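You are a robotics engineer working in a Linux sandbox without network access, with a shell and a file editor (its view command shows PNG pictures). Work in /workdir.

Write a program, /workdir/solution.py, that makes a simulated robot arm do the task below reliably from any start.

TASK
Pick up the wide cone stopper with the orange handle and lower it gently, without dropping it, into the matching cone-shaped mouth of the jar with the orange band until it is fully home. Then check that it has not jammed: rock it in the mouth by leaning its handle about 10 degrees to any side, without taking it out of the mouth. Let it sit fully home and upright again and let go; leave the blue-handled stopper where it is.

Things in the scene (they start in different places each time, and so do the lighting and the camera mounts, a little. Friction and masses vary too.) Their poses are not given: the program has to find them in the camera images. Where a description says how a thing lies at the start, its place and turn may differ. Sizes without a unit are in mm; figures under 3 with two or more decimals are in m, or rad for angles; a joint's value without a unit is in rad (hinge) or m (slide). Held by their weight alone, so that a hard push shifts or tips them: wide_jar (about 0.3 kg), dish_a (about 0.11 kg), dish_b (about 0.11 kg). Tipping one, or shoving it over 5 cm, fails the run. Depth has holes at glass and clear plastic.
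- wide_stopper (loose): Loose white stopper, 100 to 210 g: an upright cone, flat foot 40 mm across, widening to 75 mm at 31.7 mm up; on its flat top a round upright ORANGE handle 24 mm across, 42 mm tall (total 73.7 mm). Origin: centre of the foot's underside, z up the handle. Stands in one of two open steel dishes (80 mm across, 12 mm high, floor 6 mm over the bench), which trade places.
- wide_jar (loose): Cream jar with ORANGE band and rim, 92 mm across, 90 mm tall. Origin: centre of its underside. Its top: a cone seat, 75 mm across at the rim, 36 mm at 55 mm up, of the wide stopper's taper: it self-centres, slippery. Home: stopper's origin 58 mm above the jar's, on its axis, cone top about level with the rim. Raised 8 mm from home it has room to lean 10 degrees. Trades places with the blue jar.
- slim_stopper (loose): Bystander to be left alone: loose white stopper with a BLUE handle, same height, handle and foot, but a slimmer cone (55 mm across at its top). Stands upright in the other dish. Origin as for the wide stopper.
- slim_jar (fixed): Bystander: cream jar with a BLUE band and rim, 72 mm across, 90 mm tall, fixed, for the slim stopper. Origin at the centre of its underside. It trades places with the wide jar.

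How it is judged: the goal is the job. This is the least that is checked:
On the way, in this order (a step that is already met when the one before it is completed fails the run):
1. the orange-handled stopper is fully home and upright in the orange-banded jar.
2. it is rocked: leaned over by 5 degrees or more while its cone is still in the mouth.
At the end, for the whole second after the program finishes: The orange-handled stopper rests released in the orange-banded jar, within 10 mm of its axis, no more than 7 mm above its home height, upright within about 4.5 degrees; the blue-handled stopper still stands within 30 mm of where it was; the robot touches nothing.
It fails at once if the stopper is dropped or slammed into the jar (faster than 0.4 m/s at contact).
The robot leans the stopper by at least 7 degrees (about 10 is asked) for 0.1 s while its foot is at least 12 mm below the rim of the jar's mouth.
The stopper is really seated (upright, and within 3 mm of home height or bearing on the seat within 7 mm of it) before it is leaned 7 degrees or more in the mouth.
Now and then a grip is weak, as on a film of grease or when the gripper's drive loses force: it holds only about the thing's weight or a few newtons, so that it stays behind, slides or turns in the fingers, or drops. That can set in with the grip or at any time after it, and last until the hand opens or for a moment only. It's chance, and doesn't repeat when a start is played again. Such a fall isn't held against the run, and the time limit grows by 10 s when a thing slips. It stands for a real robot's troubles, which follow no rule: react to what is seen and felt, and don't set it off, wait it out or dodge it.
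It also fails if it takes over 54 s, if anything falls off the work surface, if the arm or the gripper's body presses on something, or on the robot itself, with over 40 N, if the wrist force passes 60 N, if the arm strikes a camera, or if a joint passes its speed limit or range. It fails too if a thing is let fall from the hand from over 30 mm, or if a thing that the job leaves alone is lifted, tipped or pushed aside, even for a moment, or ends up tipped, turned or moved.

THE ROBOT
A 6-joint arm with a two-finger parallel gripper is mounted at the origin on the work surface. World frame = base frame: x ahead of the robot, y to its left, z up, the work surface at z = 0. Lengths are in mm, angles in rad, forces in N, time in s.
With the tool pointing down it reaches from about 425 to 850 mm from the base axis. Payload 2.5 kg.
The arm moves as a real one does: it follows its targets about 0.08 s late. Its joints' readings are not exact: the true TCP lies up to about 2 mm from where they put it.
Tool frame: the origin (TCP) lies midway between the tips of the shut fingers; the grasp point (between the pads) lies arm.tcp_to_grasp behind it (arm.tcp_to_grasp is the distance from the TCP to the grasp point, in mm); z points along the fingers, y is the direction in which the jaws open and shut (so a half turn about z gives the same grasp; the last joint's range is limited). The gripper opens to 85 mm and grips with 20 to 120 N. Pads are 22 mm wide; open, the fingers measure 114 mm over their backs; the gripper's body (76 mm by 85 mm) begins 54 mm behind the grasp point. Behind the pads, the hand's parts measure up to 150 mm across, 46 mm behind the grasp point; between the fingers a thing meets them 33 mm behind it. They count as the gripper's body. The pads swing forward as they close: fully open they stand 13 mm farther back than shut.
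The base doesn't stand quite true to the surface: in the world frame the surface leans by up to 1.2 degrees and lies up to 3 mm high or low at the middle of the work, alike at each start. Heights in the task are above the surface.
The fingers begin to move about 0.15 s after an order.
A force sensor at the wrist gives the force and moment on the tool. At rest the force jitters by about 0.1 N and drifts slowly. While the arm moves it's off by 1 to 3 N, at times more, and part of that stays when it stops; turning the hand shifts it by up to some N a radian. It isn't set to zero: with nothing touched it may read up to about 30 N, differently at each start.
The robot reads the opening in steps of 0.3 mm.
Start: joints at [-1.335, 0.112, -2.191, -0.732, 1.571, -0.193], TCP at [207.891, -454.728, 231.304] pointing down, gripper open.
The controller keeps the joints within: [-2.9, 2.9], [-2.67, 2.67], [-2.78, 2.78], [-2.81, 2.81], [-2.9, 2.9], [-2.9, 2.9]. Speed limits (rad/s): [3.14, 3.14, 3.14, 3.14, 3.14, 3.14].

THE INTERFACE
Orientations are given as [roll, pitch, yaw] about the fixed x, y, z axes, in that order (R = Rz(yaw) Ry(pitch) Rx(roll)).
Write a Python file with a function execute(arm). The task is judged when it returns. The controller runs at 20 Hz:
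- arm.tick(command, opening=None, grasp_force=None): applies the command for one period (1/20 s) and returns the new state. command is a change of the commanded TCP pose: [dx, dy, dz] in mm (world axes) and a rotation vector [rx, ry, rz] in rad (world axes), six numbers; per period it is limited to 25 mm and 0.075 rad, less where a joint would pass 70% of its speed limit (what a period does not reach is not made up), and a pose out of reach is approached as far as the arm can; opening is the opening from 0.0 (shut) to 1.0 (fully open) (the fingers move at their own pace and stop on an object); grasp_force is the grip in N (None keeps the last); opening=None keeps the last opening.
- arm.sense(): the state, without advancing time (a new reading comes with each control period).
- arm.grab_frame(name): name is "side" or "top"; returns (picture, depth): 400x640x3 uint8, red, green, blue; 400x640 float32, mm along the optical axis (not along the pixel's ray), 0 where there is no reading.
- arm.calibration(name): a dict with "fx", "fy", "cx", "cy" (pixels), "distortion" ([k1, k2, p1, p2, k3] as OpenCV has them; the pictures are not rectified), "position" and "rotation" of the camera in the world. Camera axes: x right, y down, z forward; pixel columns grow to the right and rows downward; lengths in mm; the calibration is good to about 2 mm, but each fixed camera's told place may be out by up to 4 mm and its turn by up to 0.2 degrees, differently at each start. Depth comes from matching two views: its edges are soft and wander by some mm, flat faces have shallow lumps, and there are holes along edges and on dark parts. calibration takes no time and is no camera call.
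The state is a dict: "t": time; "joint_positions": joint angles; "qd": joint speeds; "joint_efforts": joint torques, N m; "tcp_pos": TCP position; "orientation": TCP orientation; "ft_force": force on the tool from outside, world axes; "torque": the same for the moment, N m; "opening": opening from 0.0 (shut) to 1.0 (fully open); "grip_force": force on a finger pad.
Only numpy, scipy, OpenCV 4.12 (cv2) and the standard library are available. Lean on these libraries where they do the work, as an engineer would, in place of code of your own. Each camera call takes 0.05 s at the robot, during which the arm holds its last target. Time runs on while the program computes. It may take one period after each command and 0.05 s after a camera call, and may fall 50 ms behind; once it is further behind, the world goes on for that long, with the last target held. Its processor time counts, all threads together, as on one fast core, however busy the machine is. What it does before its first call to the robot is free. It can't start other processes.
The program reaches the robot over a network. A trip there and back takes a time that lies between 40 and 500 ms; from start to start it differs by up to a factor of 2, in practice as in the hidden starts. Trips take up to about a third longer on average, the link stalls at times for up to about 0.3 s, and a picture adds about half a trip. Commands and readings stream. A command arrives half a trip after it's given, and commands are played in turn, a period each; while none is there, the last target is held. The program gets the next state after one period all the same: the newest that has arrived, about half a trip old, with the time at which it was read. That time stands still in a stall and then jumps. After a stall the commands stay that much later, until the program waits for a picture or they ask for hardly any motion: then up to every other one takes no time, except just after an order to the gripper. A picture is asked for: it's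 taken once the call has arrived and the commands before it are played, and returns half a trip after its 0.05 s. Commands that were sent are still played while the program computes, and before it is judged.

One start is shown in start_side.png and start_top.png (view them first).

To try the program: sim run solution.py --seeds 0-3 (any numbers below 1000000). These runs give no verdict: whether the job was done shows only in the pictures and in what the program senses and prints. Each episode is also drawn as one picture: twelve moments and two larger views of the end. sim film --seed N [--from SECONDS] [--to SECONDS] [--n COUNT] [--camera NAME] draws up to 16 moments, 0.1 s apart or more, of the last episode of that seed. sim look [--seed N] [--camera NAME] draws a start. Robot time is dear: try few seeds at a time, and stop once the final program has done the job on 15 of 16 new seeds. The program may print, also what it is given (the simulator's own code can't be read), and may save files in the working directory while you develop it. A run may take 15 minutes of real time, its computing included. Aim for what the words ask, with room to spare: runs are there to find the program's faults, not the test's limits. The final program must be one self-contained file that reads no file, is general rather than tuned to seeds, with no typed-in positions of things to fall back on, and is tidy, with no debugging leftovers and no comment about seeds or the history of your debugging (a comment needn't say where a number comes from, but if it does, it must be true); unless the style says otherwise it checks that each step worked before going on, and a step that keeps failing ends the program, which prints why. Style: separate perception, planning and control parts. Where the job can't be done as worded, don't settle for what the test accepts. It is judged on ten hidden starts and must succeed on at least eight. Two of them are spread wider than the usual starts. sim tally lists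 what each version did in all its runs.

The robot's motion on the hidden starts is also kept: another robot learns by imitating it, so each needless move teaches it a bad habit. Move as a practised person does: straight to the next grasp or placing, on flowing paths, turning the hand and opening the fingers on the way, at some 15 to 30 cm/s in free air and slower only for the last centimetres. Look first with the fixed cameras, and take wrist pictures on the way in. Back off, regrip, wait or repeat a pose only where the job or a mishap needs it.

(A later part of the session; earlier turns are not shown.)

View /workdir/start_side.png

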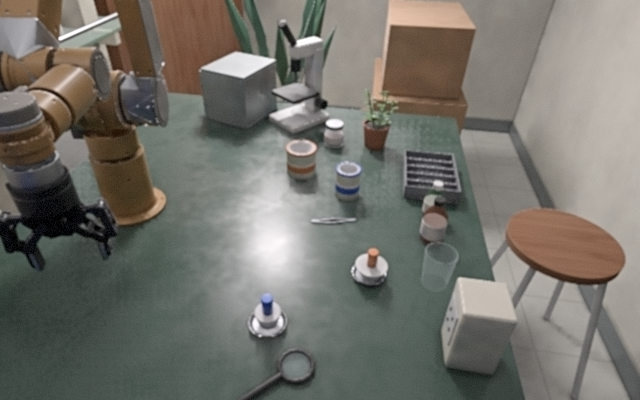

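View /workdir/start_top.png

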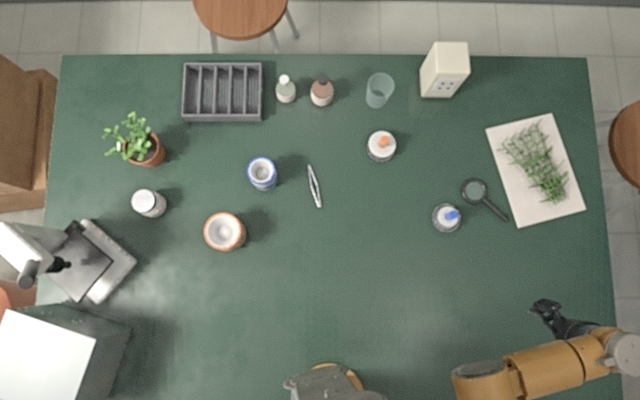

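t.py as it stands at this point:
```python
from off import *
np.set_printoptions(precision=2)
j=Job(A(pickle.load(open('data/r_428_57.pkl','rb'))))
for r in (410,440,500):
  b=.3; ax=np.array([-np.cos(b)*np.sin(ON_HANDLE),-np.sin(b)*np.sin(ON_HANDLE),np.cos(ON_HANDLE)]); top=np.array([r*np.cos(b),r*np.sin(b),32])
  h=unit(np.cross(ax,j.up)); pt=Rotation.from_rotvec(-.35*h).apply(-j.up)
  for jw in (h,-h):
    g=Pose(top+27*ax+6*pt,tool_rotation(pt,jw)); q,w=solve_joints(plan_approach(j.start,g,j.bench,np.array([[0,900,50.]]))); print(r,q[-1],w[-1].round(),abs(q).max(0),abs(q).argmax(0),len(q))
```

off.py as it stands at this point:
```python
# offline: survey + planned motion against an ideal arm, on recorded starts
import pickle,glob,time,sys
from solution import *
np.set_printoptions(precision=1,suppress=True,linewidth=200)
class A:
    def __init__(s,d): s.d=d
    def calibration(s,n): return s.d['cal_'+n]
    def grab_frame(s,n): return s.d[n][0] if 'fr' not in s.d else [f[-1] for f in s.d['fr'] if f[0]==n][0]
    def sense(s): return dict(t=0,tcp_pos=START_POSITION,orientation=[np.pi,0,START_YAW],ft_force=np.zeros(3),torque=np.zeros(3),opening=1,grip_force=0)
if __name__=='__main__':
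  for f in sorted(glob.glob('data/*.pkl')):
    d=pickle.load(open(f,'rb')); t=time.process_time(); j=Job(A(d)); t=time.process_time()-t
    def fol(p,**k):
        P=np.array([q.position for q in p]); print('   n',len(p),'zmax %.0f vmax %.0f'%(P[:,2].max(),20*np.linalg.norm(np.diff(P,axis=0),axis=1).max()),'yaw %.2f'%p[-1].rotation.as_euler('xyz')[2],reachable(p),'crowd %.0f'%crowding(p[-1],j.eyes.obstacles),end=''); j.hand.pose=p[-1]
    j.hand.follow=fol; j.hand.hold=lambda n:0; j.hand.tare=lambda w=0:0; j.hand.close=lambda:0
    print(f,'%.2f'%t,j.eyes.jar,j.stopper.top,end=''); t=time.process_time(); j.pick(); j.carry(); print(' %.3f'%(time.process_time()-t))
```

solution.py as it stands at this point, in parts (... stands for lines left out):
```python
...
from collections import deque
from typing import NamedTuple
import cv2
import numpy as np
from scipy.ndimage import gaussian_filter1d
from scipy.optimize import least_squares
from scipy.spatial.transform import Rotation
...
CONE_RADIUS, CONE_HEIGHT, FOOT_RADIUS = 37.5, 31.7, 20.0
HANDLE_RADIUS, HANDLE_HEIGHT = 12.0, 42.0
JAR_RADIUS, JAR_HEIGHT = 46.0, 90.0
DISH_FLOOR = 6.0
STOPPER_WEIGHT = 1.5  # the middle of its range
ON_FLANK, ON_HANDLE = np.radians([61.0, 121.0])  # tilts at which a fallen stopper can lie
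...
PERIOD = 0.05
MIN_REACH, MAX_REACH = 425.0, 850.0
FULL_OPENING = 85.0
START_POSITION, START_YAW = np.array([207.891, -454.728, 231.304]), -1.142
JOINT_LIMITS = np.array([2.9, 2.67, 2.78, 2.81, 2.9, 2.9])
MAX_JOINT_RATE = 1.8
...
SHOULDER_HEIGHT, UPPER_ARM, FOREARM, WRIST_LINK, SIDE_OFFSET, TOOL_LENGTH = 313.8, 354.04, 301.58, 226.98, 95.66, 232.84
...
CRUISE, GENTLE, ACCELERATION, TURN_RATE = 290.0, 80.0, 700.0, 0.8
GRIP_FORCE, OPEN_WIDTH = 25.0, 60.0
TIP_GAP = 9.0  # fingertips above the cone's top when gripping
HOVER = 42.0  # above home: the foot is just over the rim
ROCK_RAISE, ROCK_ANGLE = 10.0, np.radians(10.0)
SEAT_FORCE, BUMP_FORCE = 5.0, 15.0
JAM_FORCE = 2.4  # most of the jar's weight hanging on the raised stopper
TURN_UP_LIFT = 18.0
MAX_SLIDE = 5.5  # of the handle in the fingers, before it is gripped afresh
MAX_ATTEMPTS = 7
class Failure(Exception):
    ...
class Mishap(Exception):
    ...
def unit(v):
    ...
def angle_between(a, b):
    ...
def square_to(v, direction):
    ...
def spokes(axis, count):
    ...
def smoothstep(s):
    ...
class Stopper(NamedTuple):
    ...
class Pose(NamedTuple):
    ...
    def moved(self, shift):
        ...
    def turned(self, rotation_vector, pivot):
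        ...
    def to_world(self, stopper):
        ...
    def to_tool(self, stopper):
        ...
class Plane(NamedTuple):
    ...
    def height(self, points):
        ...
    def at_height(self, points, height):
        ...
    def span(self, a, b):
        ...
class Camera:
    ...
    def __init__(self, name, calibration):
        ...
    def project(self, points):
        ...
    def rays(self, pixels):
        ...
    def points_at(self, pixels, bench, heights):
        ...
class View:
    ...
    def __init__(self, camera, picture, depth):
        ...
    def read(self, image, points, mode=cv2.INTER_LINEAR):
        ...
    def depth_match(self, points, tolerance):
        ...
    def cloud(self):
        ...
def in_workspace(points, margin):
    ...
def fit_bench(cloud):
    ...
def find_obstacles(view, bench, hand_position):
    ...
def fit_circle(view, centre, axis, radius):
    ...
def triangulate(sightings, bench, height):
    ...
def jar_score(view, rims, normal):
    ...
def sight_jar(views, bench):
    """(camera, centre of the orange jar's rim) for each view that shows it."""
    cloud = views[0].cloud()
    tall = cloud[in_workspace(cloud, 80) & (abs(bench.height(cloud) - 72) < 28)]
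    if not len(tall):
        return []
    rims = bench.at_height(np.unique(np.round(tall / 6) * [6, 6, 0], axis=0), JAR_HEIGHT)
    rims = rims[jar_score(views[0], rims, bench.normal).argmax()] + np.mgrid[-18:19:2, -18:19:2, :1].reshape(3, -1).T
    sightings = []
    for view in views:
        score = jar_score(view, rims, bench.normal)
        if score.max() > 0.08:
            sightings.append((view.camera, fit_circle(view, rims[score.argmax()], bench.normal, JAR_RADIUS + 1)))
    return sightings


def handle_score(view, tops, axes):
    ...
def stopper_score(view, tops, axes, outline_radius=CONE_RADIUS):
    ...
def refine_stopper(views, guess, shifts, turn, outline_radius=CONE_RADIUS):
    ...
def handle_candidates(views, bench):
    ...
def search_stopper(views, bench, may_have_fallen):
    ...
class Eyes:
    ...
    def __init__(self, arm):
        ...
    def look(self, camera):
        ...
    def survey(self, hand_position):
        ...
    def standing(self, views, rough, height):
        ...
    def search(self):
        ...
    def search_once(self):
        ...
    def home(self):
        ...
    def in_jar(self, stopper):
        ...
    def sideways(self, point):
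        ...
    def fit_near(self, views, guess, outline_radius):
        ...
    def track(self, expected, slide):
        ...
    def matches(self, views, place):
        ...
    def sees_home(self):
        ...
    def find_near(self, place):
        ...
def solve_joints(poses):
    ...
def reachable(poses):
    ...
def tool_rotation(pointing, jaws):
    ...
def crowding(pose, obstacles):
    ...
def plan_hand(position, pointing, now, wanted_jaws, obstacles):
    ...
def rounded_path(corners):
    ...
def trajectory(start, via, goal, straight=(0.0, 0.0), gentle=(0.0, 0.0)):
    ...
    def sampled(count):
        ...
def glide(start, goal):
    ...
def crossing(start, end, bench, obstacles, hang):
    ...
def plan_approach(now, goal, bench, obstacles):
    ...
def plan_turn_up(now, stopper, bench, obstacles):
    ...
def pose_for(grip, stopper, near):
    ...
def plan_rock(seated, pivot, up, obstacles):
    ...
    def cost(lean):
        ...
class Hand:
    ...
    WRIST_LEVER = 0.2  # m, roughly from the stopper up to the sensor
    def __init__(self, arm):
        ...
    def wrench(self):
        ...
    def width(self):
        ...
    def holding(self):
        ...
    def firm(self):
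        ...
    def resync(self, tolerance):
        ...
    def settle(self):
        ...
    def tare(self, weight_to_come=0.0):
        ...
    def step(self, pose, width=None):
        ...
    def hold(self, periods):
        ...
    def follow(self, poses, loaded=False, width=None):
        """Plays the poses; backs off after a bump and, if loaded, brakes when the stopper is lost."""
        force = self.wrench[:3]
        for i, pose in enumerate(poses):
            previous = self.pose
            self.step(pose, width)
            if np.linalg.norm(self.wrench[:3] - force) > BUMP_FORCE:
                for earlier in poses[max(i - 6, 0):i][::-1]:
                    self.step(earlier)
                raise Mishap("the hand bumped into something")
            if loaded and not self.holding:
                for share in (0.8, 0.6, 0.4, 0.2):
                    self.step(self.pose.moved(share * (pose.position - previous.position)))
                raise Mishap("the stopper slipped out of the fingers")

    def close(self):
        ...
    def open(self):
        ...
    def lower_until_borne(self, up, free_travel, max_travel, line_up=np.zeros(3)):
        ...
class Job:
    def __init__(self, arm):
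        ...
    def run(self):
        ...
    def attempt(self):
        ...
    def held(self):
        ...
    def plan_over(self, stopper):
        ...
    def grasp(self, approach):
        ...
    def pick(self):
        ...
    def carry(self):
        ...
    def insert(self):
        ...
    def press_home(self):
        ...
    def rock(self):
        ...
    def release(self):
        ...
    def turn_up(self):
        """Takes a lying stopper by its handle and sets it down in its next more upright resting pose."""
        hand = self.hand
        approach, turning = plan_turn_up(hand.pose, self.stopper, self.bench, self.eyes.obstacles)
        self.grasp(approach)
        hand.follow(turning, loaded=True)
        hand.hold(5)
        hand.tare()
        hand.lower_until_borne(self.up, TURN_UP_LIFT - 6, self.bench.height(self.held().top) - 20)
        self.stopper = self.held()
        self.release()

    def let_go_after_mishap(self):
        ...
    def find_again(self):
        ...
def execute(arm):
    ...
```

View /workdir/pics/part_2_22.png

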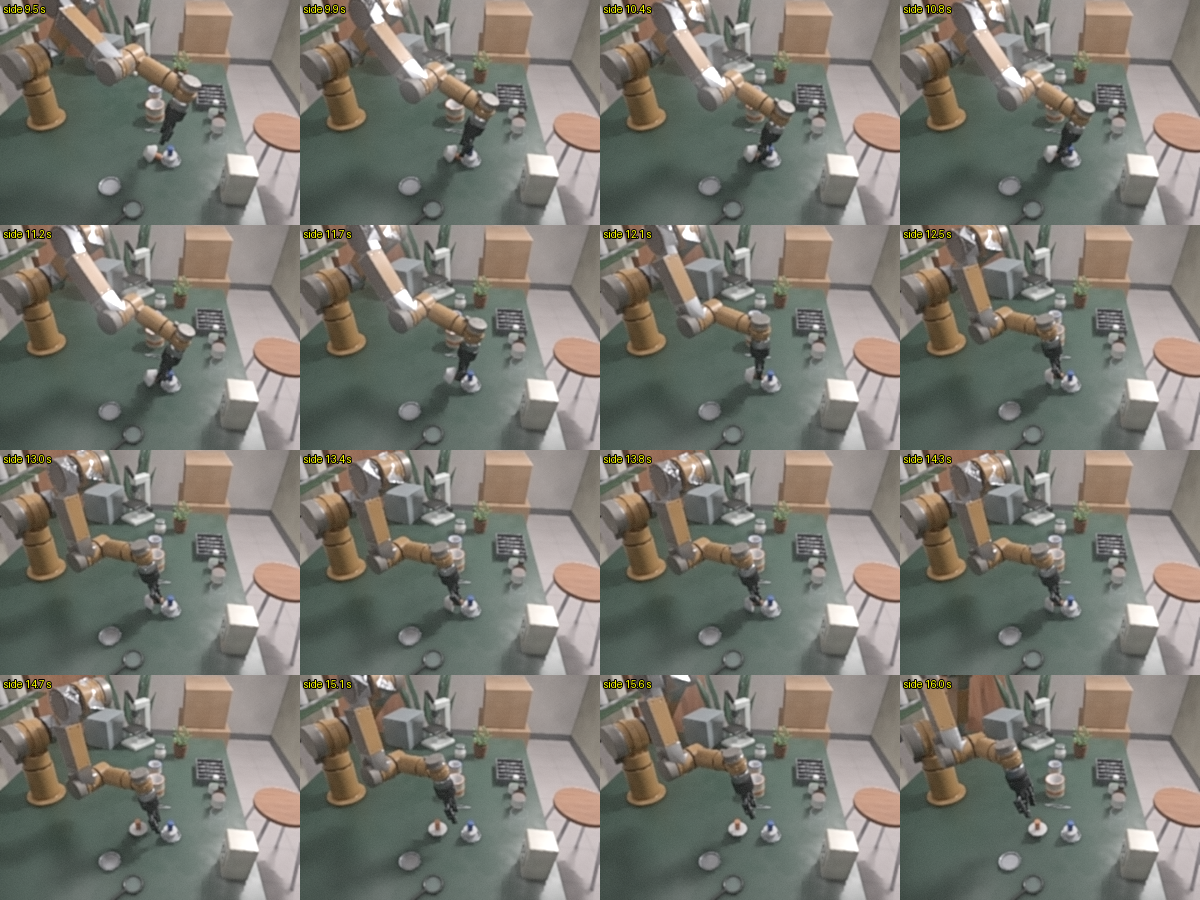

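```bash
cd /workdir; python3 - <<'E'
s=open('solution.py').read()
def rep(a,b):
    global s
    assert s.count(a)==1,(s.count(a),a); s=s.replace(a,b)
rep('''        self.stopper = self.held()
        self.release()''','''        self.stopper = Stopper(self.bench.at_height(self.held().top, CONE_HEIGHT), self.held().axis)
        self.release()''')
rep('''        force = self.wrench[:3]
''','''        usual = np.array([self.wrench[:3], self.free_wrench[:3]])
''')
rep("np.linalg.norm(self.wrench[:3] - force) > BUMP_FORCE","np.linalg.norm(self.wrench[:3] - usual, axis=1).min() > BUMP_FORCE")
open('solution.py','w').write(s)
E
cat > t.py <<'E'
from off import *
import solution as S
class B(A):
    def __init__(s,d,g): s.d=d; s.g=np.array(g)
    def grab_frame(s,n):
        im,dp=A.grab_frame(s,n); return np.clip(im*s.g,0,255).astype(np.uint8),dp
DS=[pickle.load(open(f,'rb')) for f in sorted(glob.glob('data/*.pkl'))]
js=[]; f0=S.jar_score
def f(v,r,n):
    x=f0(v,r,n); 
    if len(r)!=361: js.append((x.max(), x[np.linalg.norm(r-r[x.argmax()],axis=1)>60].max()))
    return x
S.jar_score=f
ref=[Job(A(d)) for d in DS]; print(np.array(js).T*100)
for g in ([.5]*3,[.7]*3,[1.2]*3,[1.4]*3,[1.08,1,.88],[.92,1,1.1],[1.25,1.15,1],[.95,1.05,.95],[1.05,.96,1.03]):
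    e=[];js.clear()
    for d,r in zip(DS,ref):
        try: j=Job(B(d,g)); e.append((np.linalg.norm(j.eyes.jar-r.eyes.jar),np.linalg.norm(j.stopper.top-r.stopper.top)))
        except Failure as x: print('   F',x)
    a=np.array(js); print(g,np.max(e,0),'jar min %.2f, other max %.2f'%(a[:,0].min(),a[:,1].max()))
E
OMP_NUM_THREADS=1 python3 t.py
```

```text
[[48.2 30.1 41.5 50.2 58.4 59.1 45.4 42.7 27.1 37.7 52.6 43.5 31.5 39.9 31.5 42.7 32.4 68.3 43.  59.5 41.  48.3 51.4 37.  49.8]
 [ 0.4  1.1  0.8  0.4  0.8  0.4  0.   0.1  2.2  0.5  0.4  0.1  0.   0.1  0.1  0.5  0.3  1.2  0.1  0.2  2.9  0.1  0.1  0.2  0.2]]
[0.5, 0.5, 0.5] [4.9 1.5] jar min 0.09, other max 0.00
[0.7, 0.7, 0.7] [0.2 0.1] jar min 0.22, other max 0.01
[1.2, 1.2, 1.2] [0.8 0.6] jar min 0.13, other max 0.04
   F the orange-handled stopper is not seen
[1.4, 1.4, 1.4] [3.6 1.5] jar min 0.06, other max 0.05
[1.08, 1, 0.88] [0.3 0.2] jar min 0.23, other max 0.03
[0.92, 1, 1.1] [3.4 1.5] jar min 0.07, other max 0.02
[1.25, 1.15, 1] [1.6 0.8] jar min 0.10, other max 0.04
[0.95, 1.05, 0.95] [3.1 1.5] jar min 0.06, other max 0.02
[1.05, 0.96, 1.03] [0.2 0.1] jar min 0.28, other max 0.03
```

```bash
cd /workdir; sed -i 's/if score.max() > 0.08:/if score.max() > 0.05:/' solution.py; python3 -m pyflakes solution.py 2>&1 | head; awk 'length>120{print FILENAME": "FNR}' solution.py; sed -n '1,45p;345,470p' solution.py
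```

```bash
cd /workdir; sed -n '470,$p' solution.py
```

```text
solution.py: 579
solution.py: 888
"""Seat the orange-handled stopper in the orange-banded jar, rock it, seat it again and let go.

Units are mm, rad, N and s. The parts: perception (the two fixed cameras), planning (hand
poses and paths), control (streamed and force-guarded motion) and the task that joins them.
"""
from collections import deque
from typing import NamedTuple

import cv2
import numpy as np
from scipy.ndimage import gaussian_filter1d
from scipy.optimize import least_squares
from scipy.spatial.transform import Rotation

# The things.
CONE_RADIUS, CONE_HEIGHT, FOOT_RADIUS = 37.5, 31.7, 20.0
HANDLE_RADIUS, HANDLE_HEIGHT = 12.0, 42.0
JAR_RADIUS, JAR_HEIGHT = 46.0, 90.0
DISH_FLOOR = 6.0
STOPPER_WEIGHT = 1.5  # the middle of its range
ON_FLANK, ON_HANDLE = np.radians([61.0, 121.0])  # tilts at which a fallen stopper can lie

# The robot.
PERIOD = 0.05
MIN_REACH, MAX_REACH = 425.0, 850.0
FULL_OPENING = 85.0
START_POSITION, START_YAW = np.array([207.891, -454.728, 231.304]), -1.142
JOINT_LIMITS = np.array([2.9, 2.67, 2.78, 2.81, 2.9, 2.9])
MAX_JOINT_RATE = 1.8
# Link lengths, fitted to the arm's own joint and TCP readings.
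SHOULDER_HEIGHT, UPPER_ARM, FOREARM, WRIST_LINK, SIDE_OFFSET, TOOL_LENGTH = 313.8, 354.04, 301.58, 226.98, 95.66, 232.84

# How the job is done.
CRUISE, GENTLE, ACCELERATION, TURN_RATE = 290.0, 80.0, 700.0, 0.8
GRIP_FORCE, OPEN_WIDTH = 25.0, 60.0
TIP_GAP = 9.0  # fingertips above the cone's top when gripping
HOVER = 42.0  # above home: the foot is just over the rim
ROCK_RAISE, ROCK_ANGLE = 10.0, np.radians(10.0)
SEAT_FORCE, BUMP_FORCE = 5.0, 15.0
JAM_FORCE = 2.4  # most of the jar's weight hanging on the raised stopper
TURN_UP_LIFT = 18.0
MAX_SLIDE = 5.5  # of the handle in the fingers, before it is gripped afresh
MAX_ATTEMPTS = 7


    for handle in handle_candidates(views, bench):
        tops = handle - along[:, None] * axes + np.outer(nearer, unit(views[0].camera.position - handle))
        score = np.mean([stopper_score(view, tops, axes) for view in views], 0)
        guesses += [(score[i], Stopper(tops[i], axes[i])) for i in np.argsort(-score)[:3]]
    guesses.sort(key=lambda guess: -guess[0])
    fits = [refine_stopper(views, guess, 6 * np.eye(3), 0.2 if may_have_fallen else 0.0)
            for _, guess in guesses[:len(tilts) + 1]]
    stopper, score = max(fits, key=lambda fit: fit[1], default=(None, 0.0))
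    return stopper if score > 0.5 else None


class Eyes:
    """Takes pictures and keeps what is known of the scene: bench, jar (its rim's centre), obstacles."""

    def __init__(self, arm):
        self.arm = arm
        self.top, self.side = (Camera(name, arm.calibration(name)) for name in ("top", "side"))
        self.bench = self.jar = self.obstacles = self.dish = None

    def look(self, camera):
        return View(camera, *self.arm.grab_frame(camera.name))

    def survey(self, hand_position):
        """Maps the untouched scene; returns the stopper."""
        for _ in range(3):
            views = [self.look(self.top), self.look(self.side)]
            planes = [fit_bench(view.cloud()) for view in views]
            self.bench = Plane(unit(planes[0].normal + planes[1].normal), (planes[0].offset + planes[1].offset) / 2)
            sightings = sight_jar(views, self.bench)
            rough = search_stopper(views, self.bench, may_have_fallen=False)
            if sightings and rough is not None:
                break
        else:
            raise Failure("the orange-handled stopper is not seen" if sightings else "the orange jar is not seen")
        self.jar = triangulate(sightings, self.bench, JAR_HEIGHT)
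        # The cameras' told places are some mm out: make both agree on the jar from here on.
        for camera, point in sightings:
            camera.position += square_to(self.jar - point, unit(point - camera.position))
        stopper = self.standing(views, rough.top, DISH_FLOOR + CONE_HEIGHT)
        self.dish = stopper.top
        obstacles = find_obstacles(views[0], self.bench, hand_position)
        self.obstacles = obstacles[self.bench.span(obstacles, stopper.top) > CONE_RADIUS + 10]
        return stopper

    def standing(self, views, rough, height):
        """An upright stopper's exact pose, from the outline of its top at a known height."""
        normal, guess = self.bench.normal, self.bench.at_height(rough, height)
        sightings = [(view.camera, fit_circle(view, guess, normal, CONE_RADIUS)) for view in views]
        sightings = [s for s in sightings if np.linalg.norm(s[1] - guess) < 18]
        return Stopper(triangulate(sightings, self.bench, height) if sightings else guess, normal)

    def search(self):
        """The stopper in any pose anywhere, or None. A fallen one is watched until it stops rolling."""
        stopper = self.search_once()
        for _ in range(8):
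            if stopper is None or angle_between(stopper.axis, self.bench.normal) < 0.01:
                break
            before, stopper = stopper, self.search_once()
            if stopper is not None and np.linalg.norm(stopper.top - before.top) < 3:
                return Stopper((stopper.top + before.top) / 2, unit(stopper.axis + before.axis))
        return stopper

    def search_once(self):
        """Looks for the stopper with both cameras, and updates the jar's place."""
        views = [self.look(self.top), self.look(self.side)]
        sightings = sight_jar(views, self.bench)
        if len(sightings) == 2 and np.linalg.norm(sightings[0][1] - self.jar) < 50:
            self.jar = triangulate(sightings, self.bench, JAR_HEIGHT)
        if self.matches(views, self.home()):
            return self.home()
        stopper = search_stopper(views, self.bench, may_have_fallen=True)
        if stopper is None or angle_between(stopper.axis, self.bench.normal) > np.radians(12):
            return stopper
        if self.in_jar(stopper):
            return self.home()
        height = self.bench.height(stopper.top)
        if height < CONE_HEIGHT + 15:
            height = CONE_HEIGHT + DISH_FLOOR * (self.bench.span(stopper.top, self.dish) < 20)
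        return self.standing(views, stopper.top, height)

    def home(self):
        return Stopper(self.jar, self.bench.normal)

    def in_jar(self, stopper):
        return self.bench.span(stopper.top, self.jar) < 20

    def sideways(self, point):
        """The level direction across the side camera's line of sight."""
        return unit(np.cross(point - self.side.position, self.bench.normal))

    def fit_near(self, views, guess, outline_radius):
        """The stopper near a guess, or None. The side camera cannot tell range, so that is not searched."""
        shifts = 2.5 * np.array([self.sideways(guess.top), self.bench.normal])
        stopper, score = refine_stopper(views, guess, shifts, 0.12, outline_radius)
        handle = min(handle_score(view, stopper.top[None], stopper.axis[None])[0] for view in views)
        return stopper if score > 0.45 and handle > 0.2 else None

    def track(self, expected, slide):
        """The held stopper as the side camera sees it, up to `slide` below the expected pose; or None."""
        view = self.look(self.side)
        tops = expected.top - np.outer(np.arange(-4.0, slide + 1, 2.0), expected.axis)
        best = stopper_score(view, tops, np.tile(expected.axis, (len(tops), 1))).argmax()
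        return self.fit_near([view], Stopper(tops[best], expected.axis), CONE_RADIUS)

    def matches(self, views, place):
        """Whether the views show the stopper resting at the given place."""
        seen = self.fit_near(views, place, JAR_RADIUS if self.in_jar(place) else CONE_RADIUS)
        return (seen is not None and np.linalg.norm(seen.top - place.top) < 8
                and angle_between(seen.axis, place.axis) < np.radians(7))

    def sees_home(self):
        return self.matches([self.look(self.side)], self.home())

    def find_near(self, place):
        """The stopper, if the side camera shows it at home or standing at the given place; else None."""
        view = self.look(self.side)
        if self.matches([view], self.home()):
            return self.home()
        if not self.in_jar(place) and self.matches([view], Stopper(place.top, self.bench.normal)):
            return self.standing([view], place.top, self.bench.height(place.top))
        return None


# -------------------------------------------------------------------------------- planning

def solve_joints(poses):
```

```text
def solve_joints(poses):
    """Joint angles (n, 6) for hand poses, elbow up, and the fourth joint's heights. NaN if out of reach."""
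    frames = Rotation.concatenate([pose.rotation for pose in poses]).as_matrix()
    pointing = frames[:, :, 2]
    wrist = np.array([pose.position for pose in poses]) - TOOL_LENGTH * pointing
    with np.errstate(invalid="ignore"):
        base = np.arctan2(wrist[:, 1], wrist[:, 0]) - np.arcsin(SIDE_OFFSET / np.hypot(wrist[:, 0], wrist[:, 1]))
        ahead = np.c_[np.cos(base), np.sin(base), np.zeros(len(base))]
        pitch = np.arctan2(-pointing[:, 2], np.sum(pointing * ahead, 1))  # of the wrist link, from the vertical
        link = np.sin(pitch)[:, None] * ahead + np.outer(np.cos(pitch), [0, 0, 1])
        fourth = wrist - WRIST_LINK * link
        out, rise = np.sum(fourth * ahead, 1), fourth[:, 2] - SHOULDER_HEIGHT
        bend = np.arccos((out ** 2 + rise ** 2 - UPPER_ARM ** 2 - FOREARM ** 2) / (2 * UPPER_ARM * FOREARM))
    shoulder = np.arctan2(out, rise) - np.arctan2(FOREARM * np.sin(bend), UPPER_ARM + FOREARM * np.cos(bend))
    swing = np.arccos(np.cross(pointing, ahead)[:, 2])
    twist = -np.arctan2(np.sum(frames[:, :, 1] * link, 1), np.sum(frames[:, :, 0] * link, 1))
    return np.c_[base, shoulder, -bend, pitch - shoulder - bend, swing, twist], fourth[:, 2]


def reachable(poses):
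    """Whether the arm can pass through the poses within its joint ranges, its wrist well above the bench."""
    joints, wrist_heights = solve_joints(poses)
    return bool(np.all(abs(joints) < JOINT_LIMITS - 0.03) and np.all(wrist_heights > 130))


def tool_rotation(pointing, jaws):
    jaws = unit(square_to(jaws, pointing))
    return Rotation.from_matrix(np.c_[np.cross(jaws, pointing), jaws, pointing])


def crowding(pose, obstacles):
    """How far obstacles reach into a margin around the half-open hand, summed over the worst points."""
    x, y, z = pose.rotation.inv().apply(obstacles - pose.position).T
    half_span = np.interp(-z, [0, 60], [47, 75])
    half_width = np.interp(-z, [0, 50, 70], [12, 22, 43])
    gap = np.max([abs(x) - half_width, abs(y) - half_span, z + 10], 0)
    return (np.sort(np.maximum(15 - gap, 0))[-5:] ** 2).sum() / 15


def plan_hand(position, pointing, now, wanted_jaws, obstacles):
    """A hand pose whose jaws lie near the wanted direction, clear of obstacles and quickly turned to."""
    span = np.linalg.norm((obstacles - position)[:, :2], axis=1)
    near = obstacles[(span > JAR_RADIUS + 8) & (span < 200)]
    wanted = Pose(position, tool_rotation(pointing, wanted_jaws))
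    angles = np.radians(np.arange(-180, 180, 15))
    poses = [wanted.turned(angle * pointing, position) for angle in angles]
    joints = solve_joints(poses)[0]
    twists = abs(joints[:, 5] - solve_joints([now])[0][0, 5])
    usable = np.all(abs(joints) < JOINT_LIMITS - [0, 0, 0, 0, 0, 0.2], 1) & (twists < 3)
    if not usable.any():
        raise Failure("the place is out of the arm's reach")
    return min((0.1 * crowding(pose, near) + 2 * abs(np.arcsin(np.sin(angle)))
                + 0.5 * (pose.rotation * now.rotation.inv()).magnitude(), i, pose)
               for i, (angle, pose) in enumerate(zip(angles, poses)) if usable[i])[2]


def rounded_path(corners):
    """Points about 1 mm apart along a polyline with rounded corners, and their distances along it."""
    points, s = [corners[0]], np.linspace(0, 1, 40)[:, None]
    for i in range(1, len(corners) - 1):
        ends = []
        for j in (i - 1, i + 1):
            leg = corners[j] - corners[i]
            share = 1.0 if j in (0, len(corners) - 1) else 0.5
            ends.append(corners[i] + leg * min(share, 70 / (np.linalg.norm(leg) + 1e-9)))
        points.extend((1 - s) ** 2 * ends[0] + 2 * s * (1 - s) * corners[i] + s ** 2 * ends[1])
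    points = np.array(points + [corners[-1]])
    distance = np.r_[0, np.cumsum(np.linalg.norm(np.diff(points, axis=0), axis=1))]
    even = np.linspace(0, distance[-1], max(int(distance[-1]), 8))
    return np.stack([np.interp(even, distance, c) for c in points.T], 1), even


def trajectory(start, via, goal, straight=(0.0, 0.0), gentle=(0.0, 0.0)):
    """One pose per period from start to goal, flowing past the via points.

    `straight` and `gentle` are the lengths at both ends over which the hand does not turn and moves slowly.
    """
    points, distance = rounded_path([start.position, *via, goal.position])
    length, step = distance[-1] + 1e-6, distance[1] + 1e-9
    turn = (goal.rotation * start.rotation.inv()).as_rotvec()
    turning = (min(straight[0], 0.4 * length), length - min(straight[1], 0.4 * length))
    bend = np.linalg.norm(np.gradient(np.gradient(points, step, axis=0), step, axis=0), axis=1)
    limit = np.minimum(CRUISE, np.sqrt(1.5 * ACCELERATION / (bend + 1e-9)))
    for zone, speed in (((distance > turning[0]) & (distance < turning[1]),
                         TURN_RATE * (turning[1] - turning[0]) / (np.linalg.norm(turn) + 1e-9)),
                        ((distance < gentle[0]) | (distance > length - gentle[1]), GENTLE)):
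        limit[zone] = np.minimum(limit[zone], speed)
    limit[[0, -1]] = 0
    gain = 2 * ACCELERATION * distance
    squared = np.minimum(np.minimum.accumulate(limit ** 2 - gain) + gain,
                         np.minimum.accumulate((limit ** 2 + gain)[::-1])[::-1] - gain)
    speeds = np.sqrt(np.maximum(squared, 0))
    times = np.r_[0, np.cumsum(2 * step / (speeds[1:] + speeds[:-1] + 1e-6))]

    def sampled(count):
        travelled = np.interp(np.linspace(0, times[-1], count + 1)[1:], times, distance)
        positions = np.stack([np.interp(travelled, distance, c) for c in points.T], 1)
        shares = smoothstep(np.interp(travelled, turning, [0, 1]))
        return [Pose(p, r) for p, r in zip(positions, Rotation.from_rotvec(np.outer(shares, turn)) * start.rotation)]

    poses = sampled(int(times[-1] / PERIOD) + 1)
    haste = np.nan_to_num(abs(np.diff(solve_joints([start] + poses)[0], axis=0))).max() / (MAX_JOINT_RATE * PERIOD)
    return sampled(int(len(poses) * min(haste, 3)) + 1) if haste > 1 else poses


def glide(start, goal):
    """One pose per period for a short, slow correction."""
    turn, shift = (goal.rotation * start.rotation.inv()).as_rotvec(), goal.position - start.position
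    count = int(max(np.linalg.norm(shift) / 45, np.linalg.norm(turn) / 0.5) / PERIOD) + 1
    return [start.turned(s * turn, start.position).moved(s * shift) for s in smoothstep(np.arange(1, count + 1) / count)]


def crossing(start, end, bench, obstacles, hang):
    """Via points from above start to above end, over the obstacles and around the robot's base.

    `hang` is how far the load reaches below the fingertips.
    """
    line = np.linspace(start, end, 15)
    middle = line[np.hypot(line[:, 0], line[:, 1]).argmin()]
    wanted = min(MIN_REACH + 25, np.hypot(*start[:2]), np.hypot(*end[:2]))
    bulge = wanted / np.hypot(*middle[:2])
    corners = [start, middle * [bulge, bulge, 1], end] if bulge > 1.02 else [start, end]
    track = np.vstack([np.linspace(a, b, 15) for a, b in zip(corners, corners[1:])])
    below = obstacles[np.linalg.norm(obstacles[:, None, :2] - track[:, :2], axis=2).min(1) < 60]
    tallest = np.sort(np.r_[bench.height(below), [JAR_HEIGHT] * 4])[-4]
    return [bench.at_height(c, max(tallest + 25 + hang, bench.height(c))) for c in corners]


def plan_approach(now, goal, bench, obstacles):
    """Poses from the present one to a grasp, ending along the fingers."""
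    offset = goal.rotation.inv().apply(now.position - goal.position)
    if np.linalg.norm(offset) < 20:
        return glide(now, goal)
    via = []
    if np.hypot(*offset[:2]) > 10:
        entry = goal.position - goal.rotation.apply([0, 0, 60])
        via = [p for p in crossing(now.position, entry, bench, obstacles, 10.0) if np.linalg.norm(p - now.position) > 1]
        if bench.span(entry, goal.position) > 10 and bench.height(via[-1]) > bench.height(entry) + 1:
            via.append(entry)
    return trajectory(now, via, goal, straight=(0, 50), gentle=(0, 20))


def plan_turn_up(now, stopper, bench, obstacles):
    """Poses to reach a lying stopper's handle, and poses to lift it and turn it to its next more upright rest.

    The turn is shared between a slant of the hand before it and one after it, as the arm's reach allows.
    """
    up = bench.normal
    hinge, tilt = unit(np.cross(stopper.axis, up)), angle_between(stopper.axis, up)
    if tilt > np.pi / 2:  # the cone overhangs the handle; once past the vertical it settles on its flank
        choices = [(slant, tilt - end) for slant in (0.6, 0.47, 0.35) for end in (ON_FLANK, 1.4)]
    else:
        choices = [(share * tilt, tilt) for share in (0.5, 0.25, 0.75, 0.0, 1.0)]
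    near = obstacles[bench.span(obstacles, stopper.top) < 300]
    plans = []
    for rank, (slant, turn) in enumerate(choices):
        pointing = Rotation.from_rotvec(-slant * hinge).apply(-up)
        for jaws in (hinge, -hinge):
            grasp = Pose(stopper.top + 27 * stopper.axis + 6 * pointing, tool_rotation(pointing, jaws))
            turning = [grasp.turned(hinge * turn * smoothstep((t - 0.3) / 1.6), stopper.top)
                       .moved(TURN_UP_LIFT * smoothstep(t / 0.7) * up) for t in np.arange(1, 39) * PERIOD]
            ends = [grasp, turning[-1].moved(-TURN_UP_LIFT * up)]
            if reachable(ends + turning):
                cost = 0.1 * sum(crowding(pose, near) for pose in ends) + 0.3 * rank
                plans.append((cost + (grasp.rotation * now.rotation.inv()).magnitude(), grasp, turning))
    for _, grasp, turning in sorted(plans, key=lambda plan: plan[0]):
        approach = plan_approach(now, grasp, bench, obstacles)
        if reachable(approach):
            return approach, turning
    raise Failure("the stopper lies where the arm cannot stand it up")


def pose_for(grip, stopper, near):
    """The hand pose, turned least from `near`, that puts the gripped stopper at the given pose."""
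    turn = Rotation.align_vectors(stopper.axis, near.rotation.apply(grip.axis))[0]
    rotation = turn * near.rotation
    return Pose(stopper.top - rotation.apply(grip.top), rotation)


def plan_rock(seated, pivot, up, obstacles):
    """Poses that raise the stopper and lean it about its top, and poses that bring it upright again.

    It leans towards a finger, so that the pads' shape turns it and not their friction.
    """
    raised, pivot = seated.moved(ROCK_RAISE * up), pivot + ROCK_RAISE * up
    hinge = unit(np.cross(up, seated.rotation.apply([0, 1, 0])))

    def cost(lean):
        pose = raised.turned(lean, pivot)
        wrist = pose.position - pose.rotation.apply([0, 0, 200])
        return crowding(pose, obstacles) + abs(np.hypot(*wrist[:2]) - (MIN_REACH + MAX_REACH) / 2) / 100

    lean = min((ROCK_ANGLE * hinge, -ROCK_ANGLE * hinge), key=cost)
    out = [raised.turned(lean * smoothstep((t - 0.3) / 0.7), pivot).moved(ROCK_RAISE * up * (smoothstep(t / 0.5) - 1))
           for t in np.arange(1, 21) * PERIOD]
    back = [raised.turned(lean * smoothstep(s), pivot) for s in np.linspace(1, 0, 15)[1:]]
    return out, back


# --------------------------------------------------------------------------------- control

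class Hand:
    """Streams poses to the arm and watches the fingers and the wrist sensor."""

    WRIST_LEVER = 0.2  # m, roughly from the stopper up to the sensor

    def __init__(self, arm):
        self.arm = arm
        self.state = arm.sense()
        # Commands are changes of the target, which starts at the robot's start pose; the arm sags below that.
        self.pose = Pose(START_POSITION, Rotation.from_euler("xyz", [np.pi, 0, START_YAW]))
        self.resync(10.0)
        self.wrenches = deque(maxlen=4)
        self.free_wrench = self.wrench

    @property
    def wrench(self):
        return np.r_[self.state["ft_force"], self.state["torque"]]

    @property
    def width(self):
        return self.state["opening"] * FULL_OPENING

    @property
    def holding(self):
        return abs(self.width - 2 * HANDLE_RADIUS) < 7

    @property
    def firm(self):
        return self.holding and self.state["grip_force"] > 0.6 * GRIP_FORCE

    def resync(self, tolerance):
        """At rest: takes the measured pose as the target if the arm is not where it was sent."""
        measured = Pose(np.array(self.state["tcp_pos"]), Rotation.from_euler("xyz", self.state["orientation"]))
        if (np.linalg.norm(measured.position - self.pose.position) > tolerance
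                or (measured.rotation * self.pose.rotation.inv()).magnitude() > 0.05):
            self.pose = measured

    def settle(self):
        """Lets the arm come to rest, and makes sure that the target is where it stands."""
        for _ in range(20):
            if np.abs(self.state["qd"]).max() < 0.02 and np.linalg.norm(self.state["tcp_pos"] - self.pose.position) < 3:
                break
            self.step(self.pose)
        self.resync(5.0)

    def tare(self, weight_to_come=0.0):
        """Notes what the sensor reads while the load hangs free."""
        self.free_wrench = np.mean(self.wrenches, 0) - [0, 0, weight_to_come, 0, 0, 0]

    def step(self, pose, width=None):
        command = np.r_[pose.position - self.pose.position, (pose.rotation * self.pose.rotation.inv()).as_rotvec()]
        self.state = self.arm.tick(command, None if width is None else width / FULL_OPENING, GRIP_FORCE)
        self.pose = pose
        self.wrenches.append(self.wrench)

    def hold(self, periods):
        for _ in range(periods):
            self.step(self.pose)

    def follow(self, poses, loaded=False, width=None):
        """Plays the poses; backs off after a bump and, if loaded, brakes when the stopper is lost."""
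        usual = np.array([self.wrench[:3], self.free_wrench[:3]])
        for i, pose in enumerate(poses):
            previous = self.pose
            self.step(pose, width)
            if np.linalg.norm(self.wrench[:3] - usual, axis=1).min() > BUMP_FORCE:
                for earlier in poses[max(i - 6, 0):i][::-1]:
                    self.step(earlier)
                raise Mishap("the hand bumped into something")
            if loaded and not self.holding:
                for share in (0.8, 0.6, 0.4, 0.2):
                    self.step(self.pose.moved(share * (pose.position - previous.position)))
                raise Mishap("the stopper slipped out of the fingers")

    def close(self):
        closed_for = 0
        for _ in range(40):
            self.step(self.pose, 0.0)
            closed_for = closed_for + 1 if self.width < 2 * HANDLE_RADIUS + 4 else 0
            if closed_for >= 3 and self.firm:
                return
            if closed_for >= 8:
                break
        raise Mishap("the grip is weak" if self.holding else "the fingers missed the handle")

    def open(self):
        for _ in range(30):
            self.step(self.pose, OPEN_WIDTH)
            if self.width > 2 * HANDLE_RADIUS + 12:
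                return
        raise Failure("the fingers do not open")

    def lower_until_borne(self, up, free_travel, max_travel, line_up=np.zeros(3)):
        """Lowers the load, giving way to side forces; says whether it came to bear firmly on something.

        Contact is expected no sooner than `free_travel`; the sideways shift `line_up` is made on the
        way. The target never runs far ahead of the measured pose, which limits the force when the
        link stalls.
        """
        start, speed, borne_for = self.pose.position, 0.0, 0
        for _ in range(int(10 / PERIOD)):
            travel = (start - self.pose.position) @ up
            load = self.wrench - self.free_wrench
            push = load[:3] @ up
            borne_for = borne_for + 1 if push > SEAT_FORCE else 0
            if borne_for == 3:
                return True
            if travel > max_travel or not self.holding:
                break
            speed = min(speed + 15, np.clip(4 * (free_travel - travel), 9, 55))
            if push > SEAT_FORCE / 2:
                speed = 5.0 if push < SEAT_FORCE else np.clip(SEAT_FORCE + 2 - push, -50, 2)
            lead = (self.state["tcp_pos"] - self.pose.position) @ up
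            drop = min(speed * PERIOD, max(1.5 + 0.2 * speed - lead, 0))
            speed = max(speed, 0)
            shift, line_up = 0.3 * line_up, 0.7 * line_up
            if push > 1.0 and not borne_for:
                side = np.cross(up, load[3:]) / self.WRIST_LEVER  # the moment is less noisy than the force
                shift = shift + np.clip(0.05 * side, -0.25, 0.25)
            self.step(self.pose.moved(shift - drop * up))
        return False


# ------------------------------------------------------------------------------------ task

class Job:
    def __init__(self, arm):
        self.eyes, self.hand = Eyes(arm), Hand(arm)
        self.start = self.hand.pose
        self.stopper = self.eyes.survey(self.start.position)  # where it last rested
        self.bench, self.up = self.eyes.bench, self.eyes.bench.normal
        self.grip = None  # the stopper in the tool frame, while it is in the hand
        self.rocked = False

    def run(self):
        for _ in range(MAX_ATTEMPTS):
            try:
                if self.attempt():
                    return
            except Mishap as mishap:
                print(f"{self.hand.state['t']:.1f} s: {mishap}")
                self.let_go_after_mishap()
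            self.stopper = self.find_again()
        raise Failure(f"the job was not done in {MAX_ATTEMPTS} attempts")

    def attempt(self):
        """Does what is left of the job from where the stopper rests; says whether it is then done."""
        if angle_between(self.stopper.axis, self.up) > np.radians(42):
            self.turn_up()
            return False
        at_home = self.eyes.in_jar(self.stopper) and angle_between(self.stopper.axis, self.up) < 0.01
        if at_home and self.rocked:
            if np.linalg.norm(self.hand.pose.position - self.stopper.top) < HANDLE_HEIGHT + 10:
                self.release()
            return True
        self.pick()
        if at_home:
            self.press_home()
        else:
            self.carry()
            self.insert()
        if not self.rocked:
            self.rock()
        self.release()
        return self.eyes.sees_home()

    def held(self):
        return self.hand.pose.to_world(self.grip)

    def plan_over(self, stopper):
        """The hand pose for gripping the handle along its axis.

        With the jaws across its line of sight, the side camera sees the stopper between the fingers.
        """
        return plan_hand(stopper.top + TIP_GAP * stopper.axis, -stopper.axis, self.hand.pose,
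                         self.eyes.sideways(self.eyes.jar), self.eyes.obstacles)

    def grasp(self, approach):
        """Moves in, setting the fingers on the way, and grips the handle."""
        hand = self.hand
        hand.follow(approach, width=OPEN_WIDTH)
        hand.hold(1)
        hand.tare(STOPPER_WEIGHT)
        hand.close()
        self.grip = hand.pose.to_tool(self.stopper)

    def pick(self):
        self.grasp(plan_approach(self.hand.pose, self.plan_over(self.stopper), self.bench, self.eyes.obstacles))

    def carry(self):
        hand, eyes = self.hand, self.eyes
        goal = pose_for(self.grip, eyes.home(), self.plan_over(eyes.home())).moved(HOVER * self.up)
        via = crossing(hand.pose.position, goal.position, self.bench, eyes.obstacles, TIP_GAP + CONE_HEIGHT + 5)
        hand.follow(trajectory(hand.pose, via, goal, straight=(40, 15), gentle=(8, 0)), loaded=True)
        hand.hold(3)

    def insert(self):
        """Checks how the stopper hangs in the fingers, lines it up and lowers it until it is home."""
        hand, eyes = self.hand, self.eyes
        expected = self.held()
        seen = eyes.track(expected, slide=HANDLE_HEIGHT - TIP_GAP)
        hand.hold(1)
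        hand.tare()
        doubt, turned = HANDLE_HEIGHT - TIP_GAP, False
        if seen is not None:
            # Between the pads the handle can only slide, or turn about the line of the jaws.
            axis = unit(square_to(seen.axis, hand.pose.rotation.apply([0, 1, 0])))
            turned = angle_between(axis, expected.axis) > np.radians(7)
            slid = (expected.top - seen.top) @ self.up > MAX_SLIDE
            top = seen.top if slid else self.bench.at_height(seen.top, self.bench.height(expected.top))
            self.grip = hand.pose.to_tool(Stopper(top, axis if turned else expected.axis))
            doubt = 4.0
        gap = (self.held().top - eyes.jar) @ self.up
        lined_up = pose_for(self.grip, Stopper(eyes.jar + gap * self.up, self.up), hand.pose)
        if turned:
            hand.follow(glide(hand.pose, lined_up), loaded=True)
        self.stopper = eyes.home()
        borne = hand.lower_until_borne(self.up, gap - doubt, gap + MAX_SLIDE + 1, lined_up.position - hand.pose.position)
        tip_gap = (hand.pose.position - eyes.jar) @ self.up
        if not self.rocked and (turned or not borne or not hand.firm or abs(tip_gap - TIP_GAP) > MAX_SLIDE):
            raise Mishap("the stopper has slipped in the fingers")
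        self.grip = hand.pose.to_tool(Stopper(hand.pose.position - tip_gap * self.up, self.up))

    def press_home(self):
        """Makes sure that a stopper gripped in the jar bears on its seat."""
        if not self.hand.lower_until_borne(self.up, 0.0, MAX_SLIDE):
            raise Mishap("the stopper slides in the fingers")

    def rock(self):
        """Leans the seated stopper, checks that it came free and followed, and seats it again."""
        hand, eyes = self.hand, self.eyes
        out, back = plan_rock(hand.pose, self.held().top, self.up, eyes.obstacles)
        width = hand.width
        hand.follow(out, loaded=True)
        hand.hold(4)
        pull = (hand.free_wrench - np.mean(hand.wrenches, 0))[:3] @ self.up
        expected = self.held()
        seen = eyes.track(expected, slide=ROCK_RAISE)
        towards = unit(square_to(expected.axis, self.up))
        lean = 0.0 if seen is None else np.arcsin(seen.axis @ towards)
        # Pads that stay shut on the handle give it their own lean; the picture is the coarser check.
        self.rocked = abs(hand.width - width) < 1.5 and lean > ROCK_ANGLE / 2 and pull < JAM_FORCE
        hand.follow(back, loaded=True)
        hand.lower_until_borne(self.up, ROCK_RAISE - 2, ROCK_RAISE + 3)
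        if not self.rocked:
            raise Mishap("the stopper seems jammed" if pull >= JAM_FORCE else "the stopper was not seen to lean")

    def release(self):
        """Opens the fingers and withdraws along them until they are clear of the handle."""
        hand = self.hand
        hand.open()
        self.grip = None
        hand.follow(trajectory(hand.pose, [], hand.pose.moved(hand.pose.rotation.apply([0, 0, -60]))))

    def turn_up(self):
        """Takes a lying stopper by its handle and sets it down in its next more upright resting pose."""
        hand = self.hand
        approach, turning = plan_turn_up(hand.pose, self.stopper, self.bench, self.eyes.obstacles)
        self.grasp(approach)
        hand.follow(turning, loaded=True)
        hand.hold(5)
        hand.tare()
        hand.lower_until_borne(self.up, TURN_UP_LIFT - 6, self.bench.height(self.held().top) - 20)
        self.stopper = Stopper(self.bench.at_height(self.held().top, CONE_HEIGHT), self.held().axis)
        self.release()

    def let_go_after_mishap(self):
        """Opens the hand, setting the stopper down first if it still hangs in it."""
        hand = self.hand
        if self.grip is not None and hand.holding:
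            top = self.held().top
            rest = self.eyes.jar if self.eyes.in_jar(self.held()) else self.stopper.top
            if self.bench.span(top, rest) > 20:
                raise Failure("the way is blocked and there is no safe place to put the stopper down")
            gap = (top - rest) @ self.up
            if gap > 3:
                hand.lower_until_borne(self.up, gap - 20, gap + 3)
        hand.open()
        self.grip = None
        hand.settle()

    def find_again(self):
        """The stopper's pose now. The arm moves out of the cameras' way only if it has to."""
        hand, eyes = self.hand, self.eyes
        stopper = eyes.find_near(self.stopper)
        if stopper is not None:
            return stopper
        if np.linalg.norm(self.start.position - hand.pose.position) > 1:
            via = crossing(hand.pose.position + 50 * self.up, self.start.position, self.bench, eyes.obstacles, 25.0)
            hand.follow(trajectory(hand.pose, via[:-1], self.start, straight=(50, 0)))
        for _ in range(3):
            stopper = eyes.search()
            if stopper is not None:
                return stopper
        raise Failure("the stopper cannot be found again")


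def execute(arm):
    try:
        Job(arm).run()
        print("Done: the stopper was seated, rocked and left at home.")
    except Failure as failure:
        print(f"Stopped: {failure}.")
```

```bash
cd /workdir; python3 - <<'E'
s=open('solution.py').read()
def rep(a,b):
    global s
    assert s.count(a)==1,(s.count(a),a); s=s.replace(a,b)
rep('''    return [start.turned(s * turn, start.position).moved(s * shift) for s in smoothstep(np.arange(1, count + 1) / count)]''',
'''    shares = smoothstep(np.arange(1, count + 1) / count)
    return [start.turned(s * turn, start.position).moved(s * shift) for s in shares]''')
rep('''        borne = hand.lower_until_borne(self.up, gap - doubt, gap + MAX_SLIDE + 1, lined_up.position - hand.pose.position)''',
'''        line_up = lined_up.position - hand.pose.position
        borne = hand.lower_until_borne(self.up, gap - doubt, gap + MAX_SLIDE + 1, line_up)''')
rep('''            self.step(self.pose, 0.0)
            closed_for''','''            read_at = self.state["t"]
            self.step(self.pose, 0.0)
            if self.state["t"] == read_at:  # the link stalls
                continue
            closed_for''')
i=s.index("        lean = 0.0 if seen is None"); j=s.index("        hand.follow(back")
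s=s[:i]+'''        followed = (seen is not None and np.arcsin(seen.axis @ towards) > ROCK_ANGLE / 2
                    and (expected.top - seen.top) @ self.up < 0.7 * ROCK_RAISE)
        # Pads that stay shut on the handle give it their own lean; the picture is the coarser check.
        self.rocked = followed and hand.firm and abs(hand.width - width) < 1.5 and pull < JAM_FORCE
'''+s[j:]
rep('"the stopper was not seen to lean"','"the stopper did not follow the hand"')
rep("once past the vertical it settles on its flank","once the handle points upwards it rolls on")
open('solution.py','w').write(s)
E
awk 'length>120{print FNR}' solution.py; sim run solution.py --seeds 100-107 | grep -v printed
```

```text
seed 100: ran (12.92 s, 0.06 s of it while the program computed)
  peaks (forces smoothed over 0.04 s; joint_speed as a share of its limit): {'wrist_N': 8.81, 'joint_speed': 0.28}
    Done: the stopper was seated, rocked and left at home.
seed 101: ran (13.32 s)
  peaks (forces smoothed over 0.04 s; joint_speed as a share of its limit): {'wrist_N': 13.07, 'joint_speed': 0.29}
    Done: the stopper was seated, rocked and left at home.
seed 102: ran (12.61 s)
  peaks (forces smoothed over 0.04 s; joint_speed as a share of its limit): {'wrist_N': 7.99, 'joint_speed': 0.38}
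    Done: the stopper was seated, rocked and left at home.
seed 103: ran (13.07 s)
  peaks (forces smoothed over 0.04 s; joint_speed as a share of its limit): {'wrist_N': 7.02, 'joint_speed': 0.33}
    Done: the stopper was seated, rocked and left at home.
seed 104: ran (12.95 s)
  peaks (forces smoothed over 0.04 s; joint_speed as a share of its limit): {'wrist_N': 10.43, 'joint_speed': 0.26}
    Done: the stopper was seated, rocked and left at home.
seed 105: ran (13.11 s)
  peaks (forces smoothed over 0.04 s; joint_speed as a share of its limit): {'wrist_N': 6.82, 'joint_speed': 0.32}
    Done: the stopper was seated, rocked and left at home.
seed 106: ran (15.63 s)
  peaks (forces smoothed over 0.04 s; joint_speed as a share of its limit): {'wrist_N': 9.06, 'joint_speed': 0.32}
    8.8 s: the stopper has slipped in the fingers
    Done: the stopper was seated, rocked and left at home.
seed 107: ran (12.87 s, 0.05 s of it while the program computed)
  peaks (forces smoothed over 0.04 s; joint_speed as a share of its limit): {'wrist_N': 12.06, 'joint_speed': 0.31}
    Done: the stopper was seated, rocked and left at home.
seed 100 drawn, picture: /workdir/pics/film_34_100.png
seed 101 drawn, picture: /workdir/pics/film_34_101.png
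seed 102 drawn, picture: /workdir/pics/film_34_102.png
seed 103 drawn, picture: /workdir/pics/film_34_103.png
seed 104 drawn, picture: /workdir/pics/film_34_104.png
seed 105 drawn, picture: /workdir/pics/film_34_105.png
seed 106 drawn, picture: /workdir/pics/film_34_106.png
seed 107 drawn, picture: /workdir/pics/film_34_107.png
8 run
```

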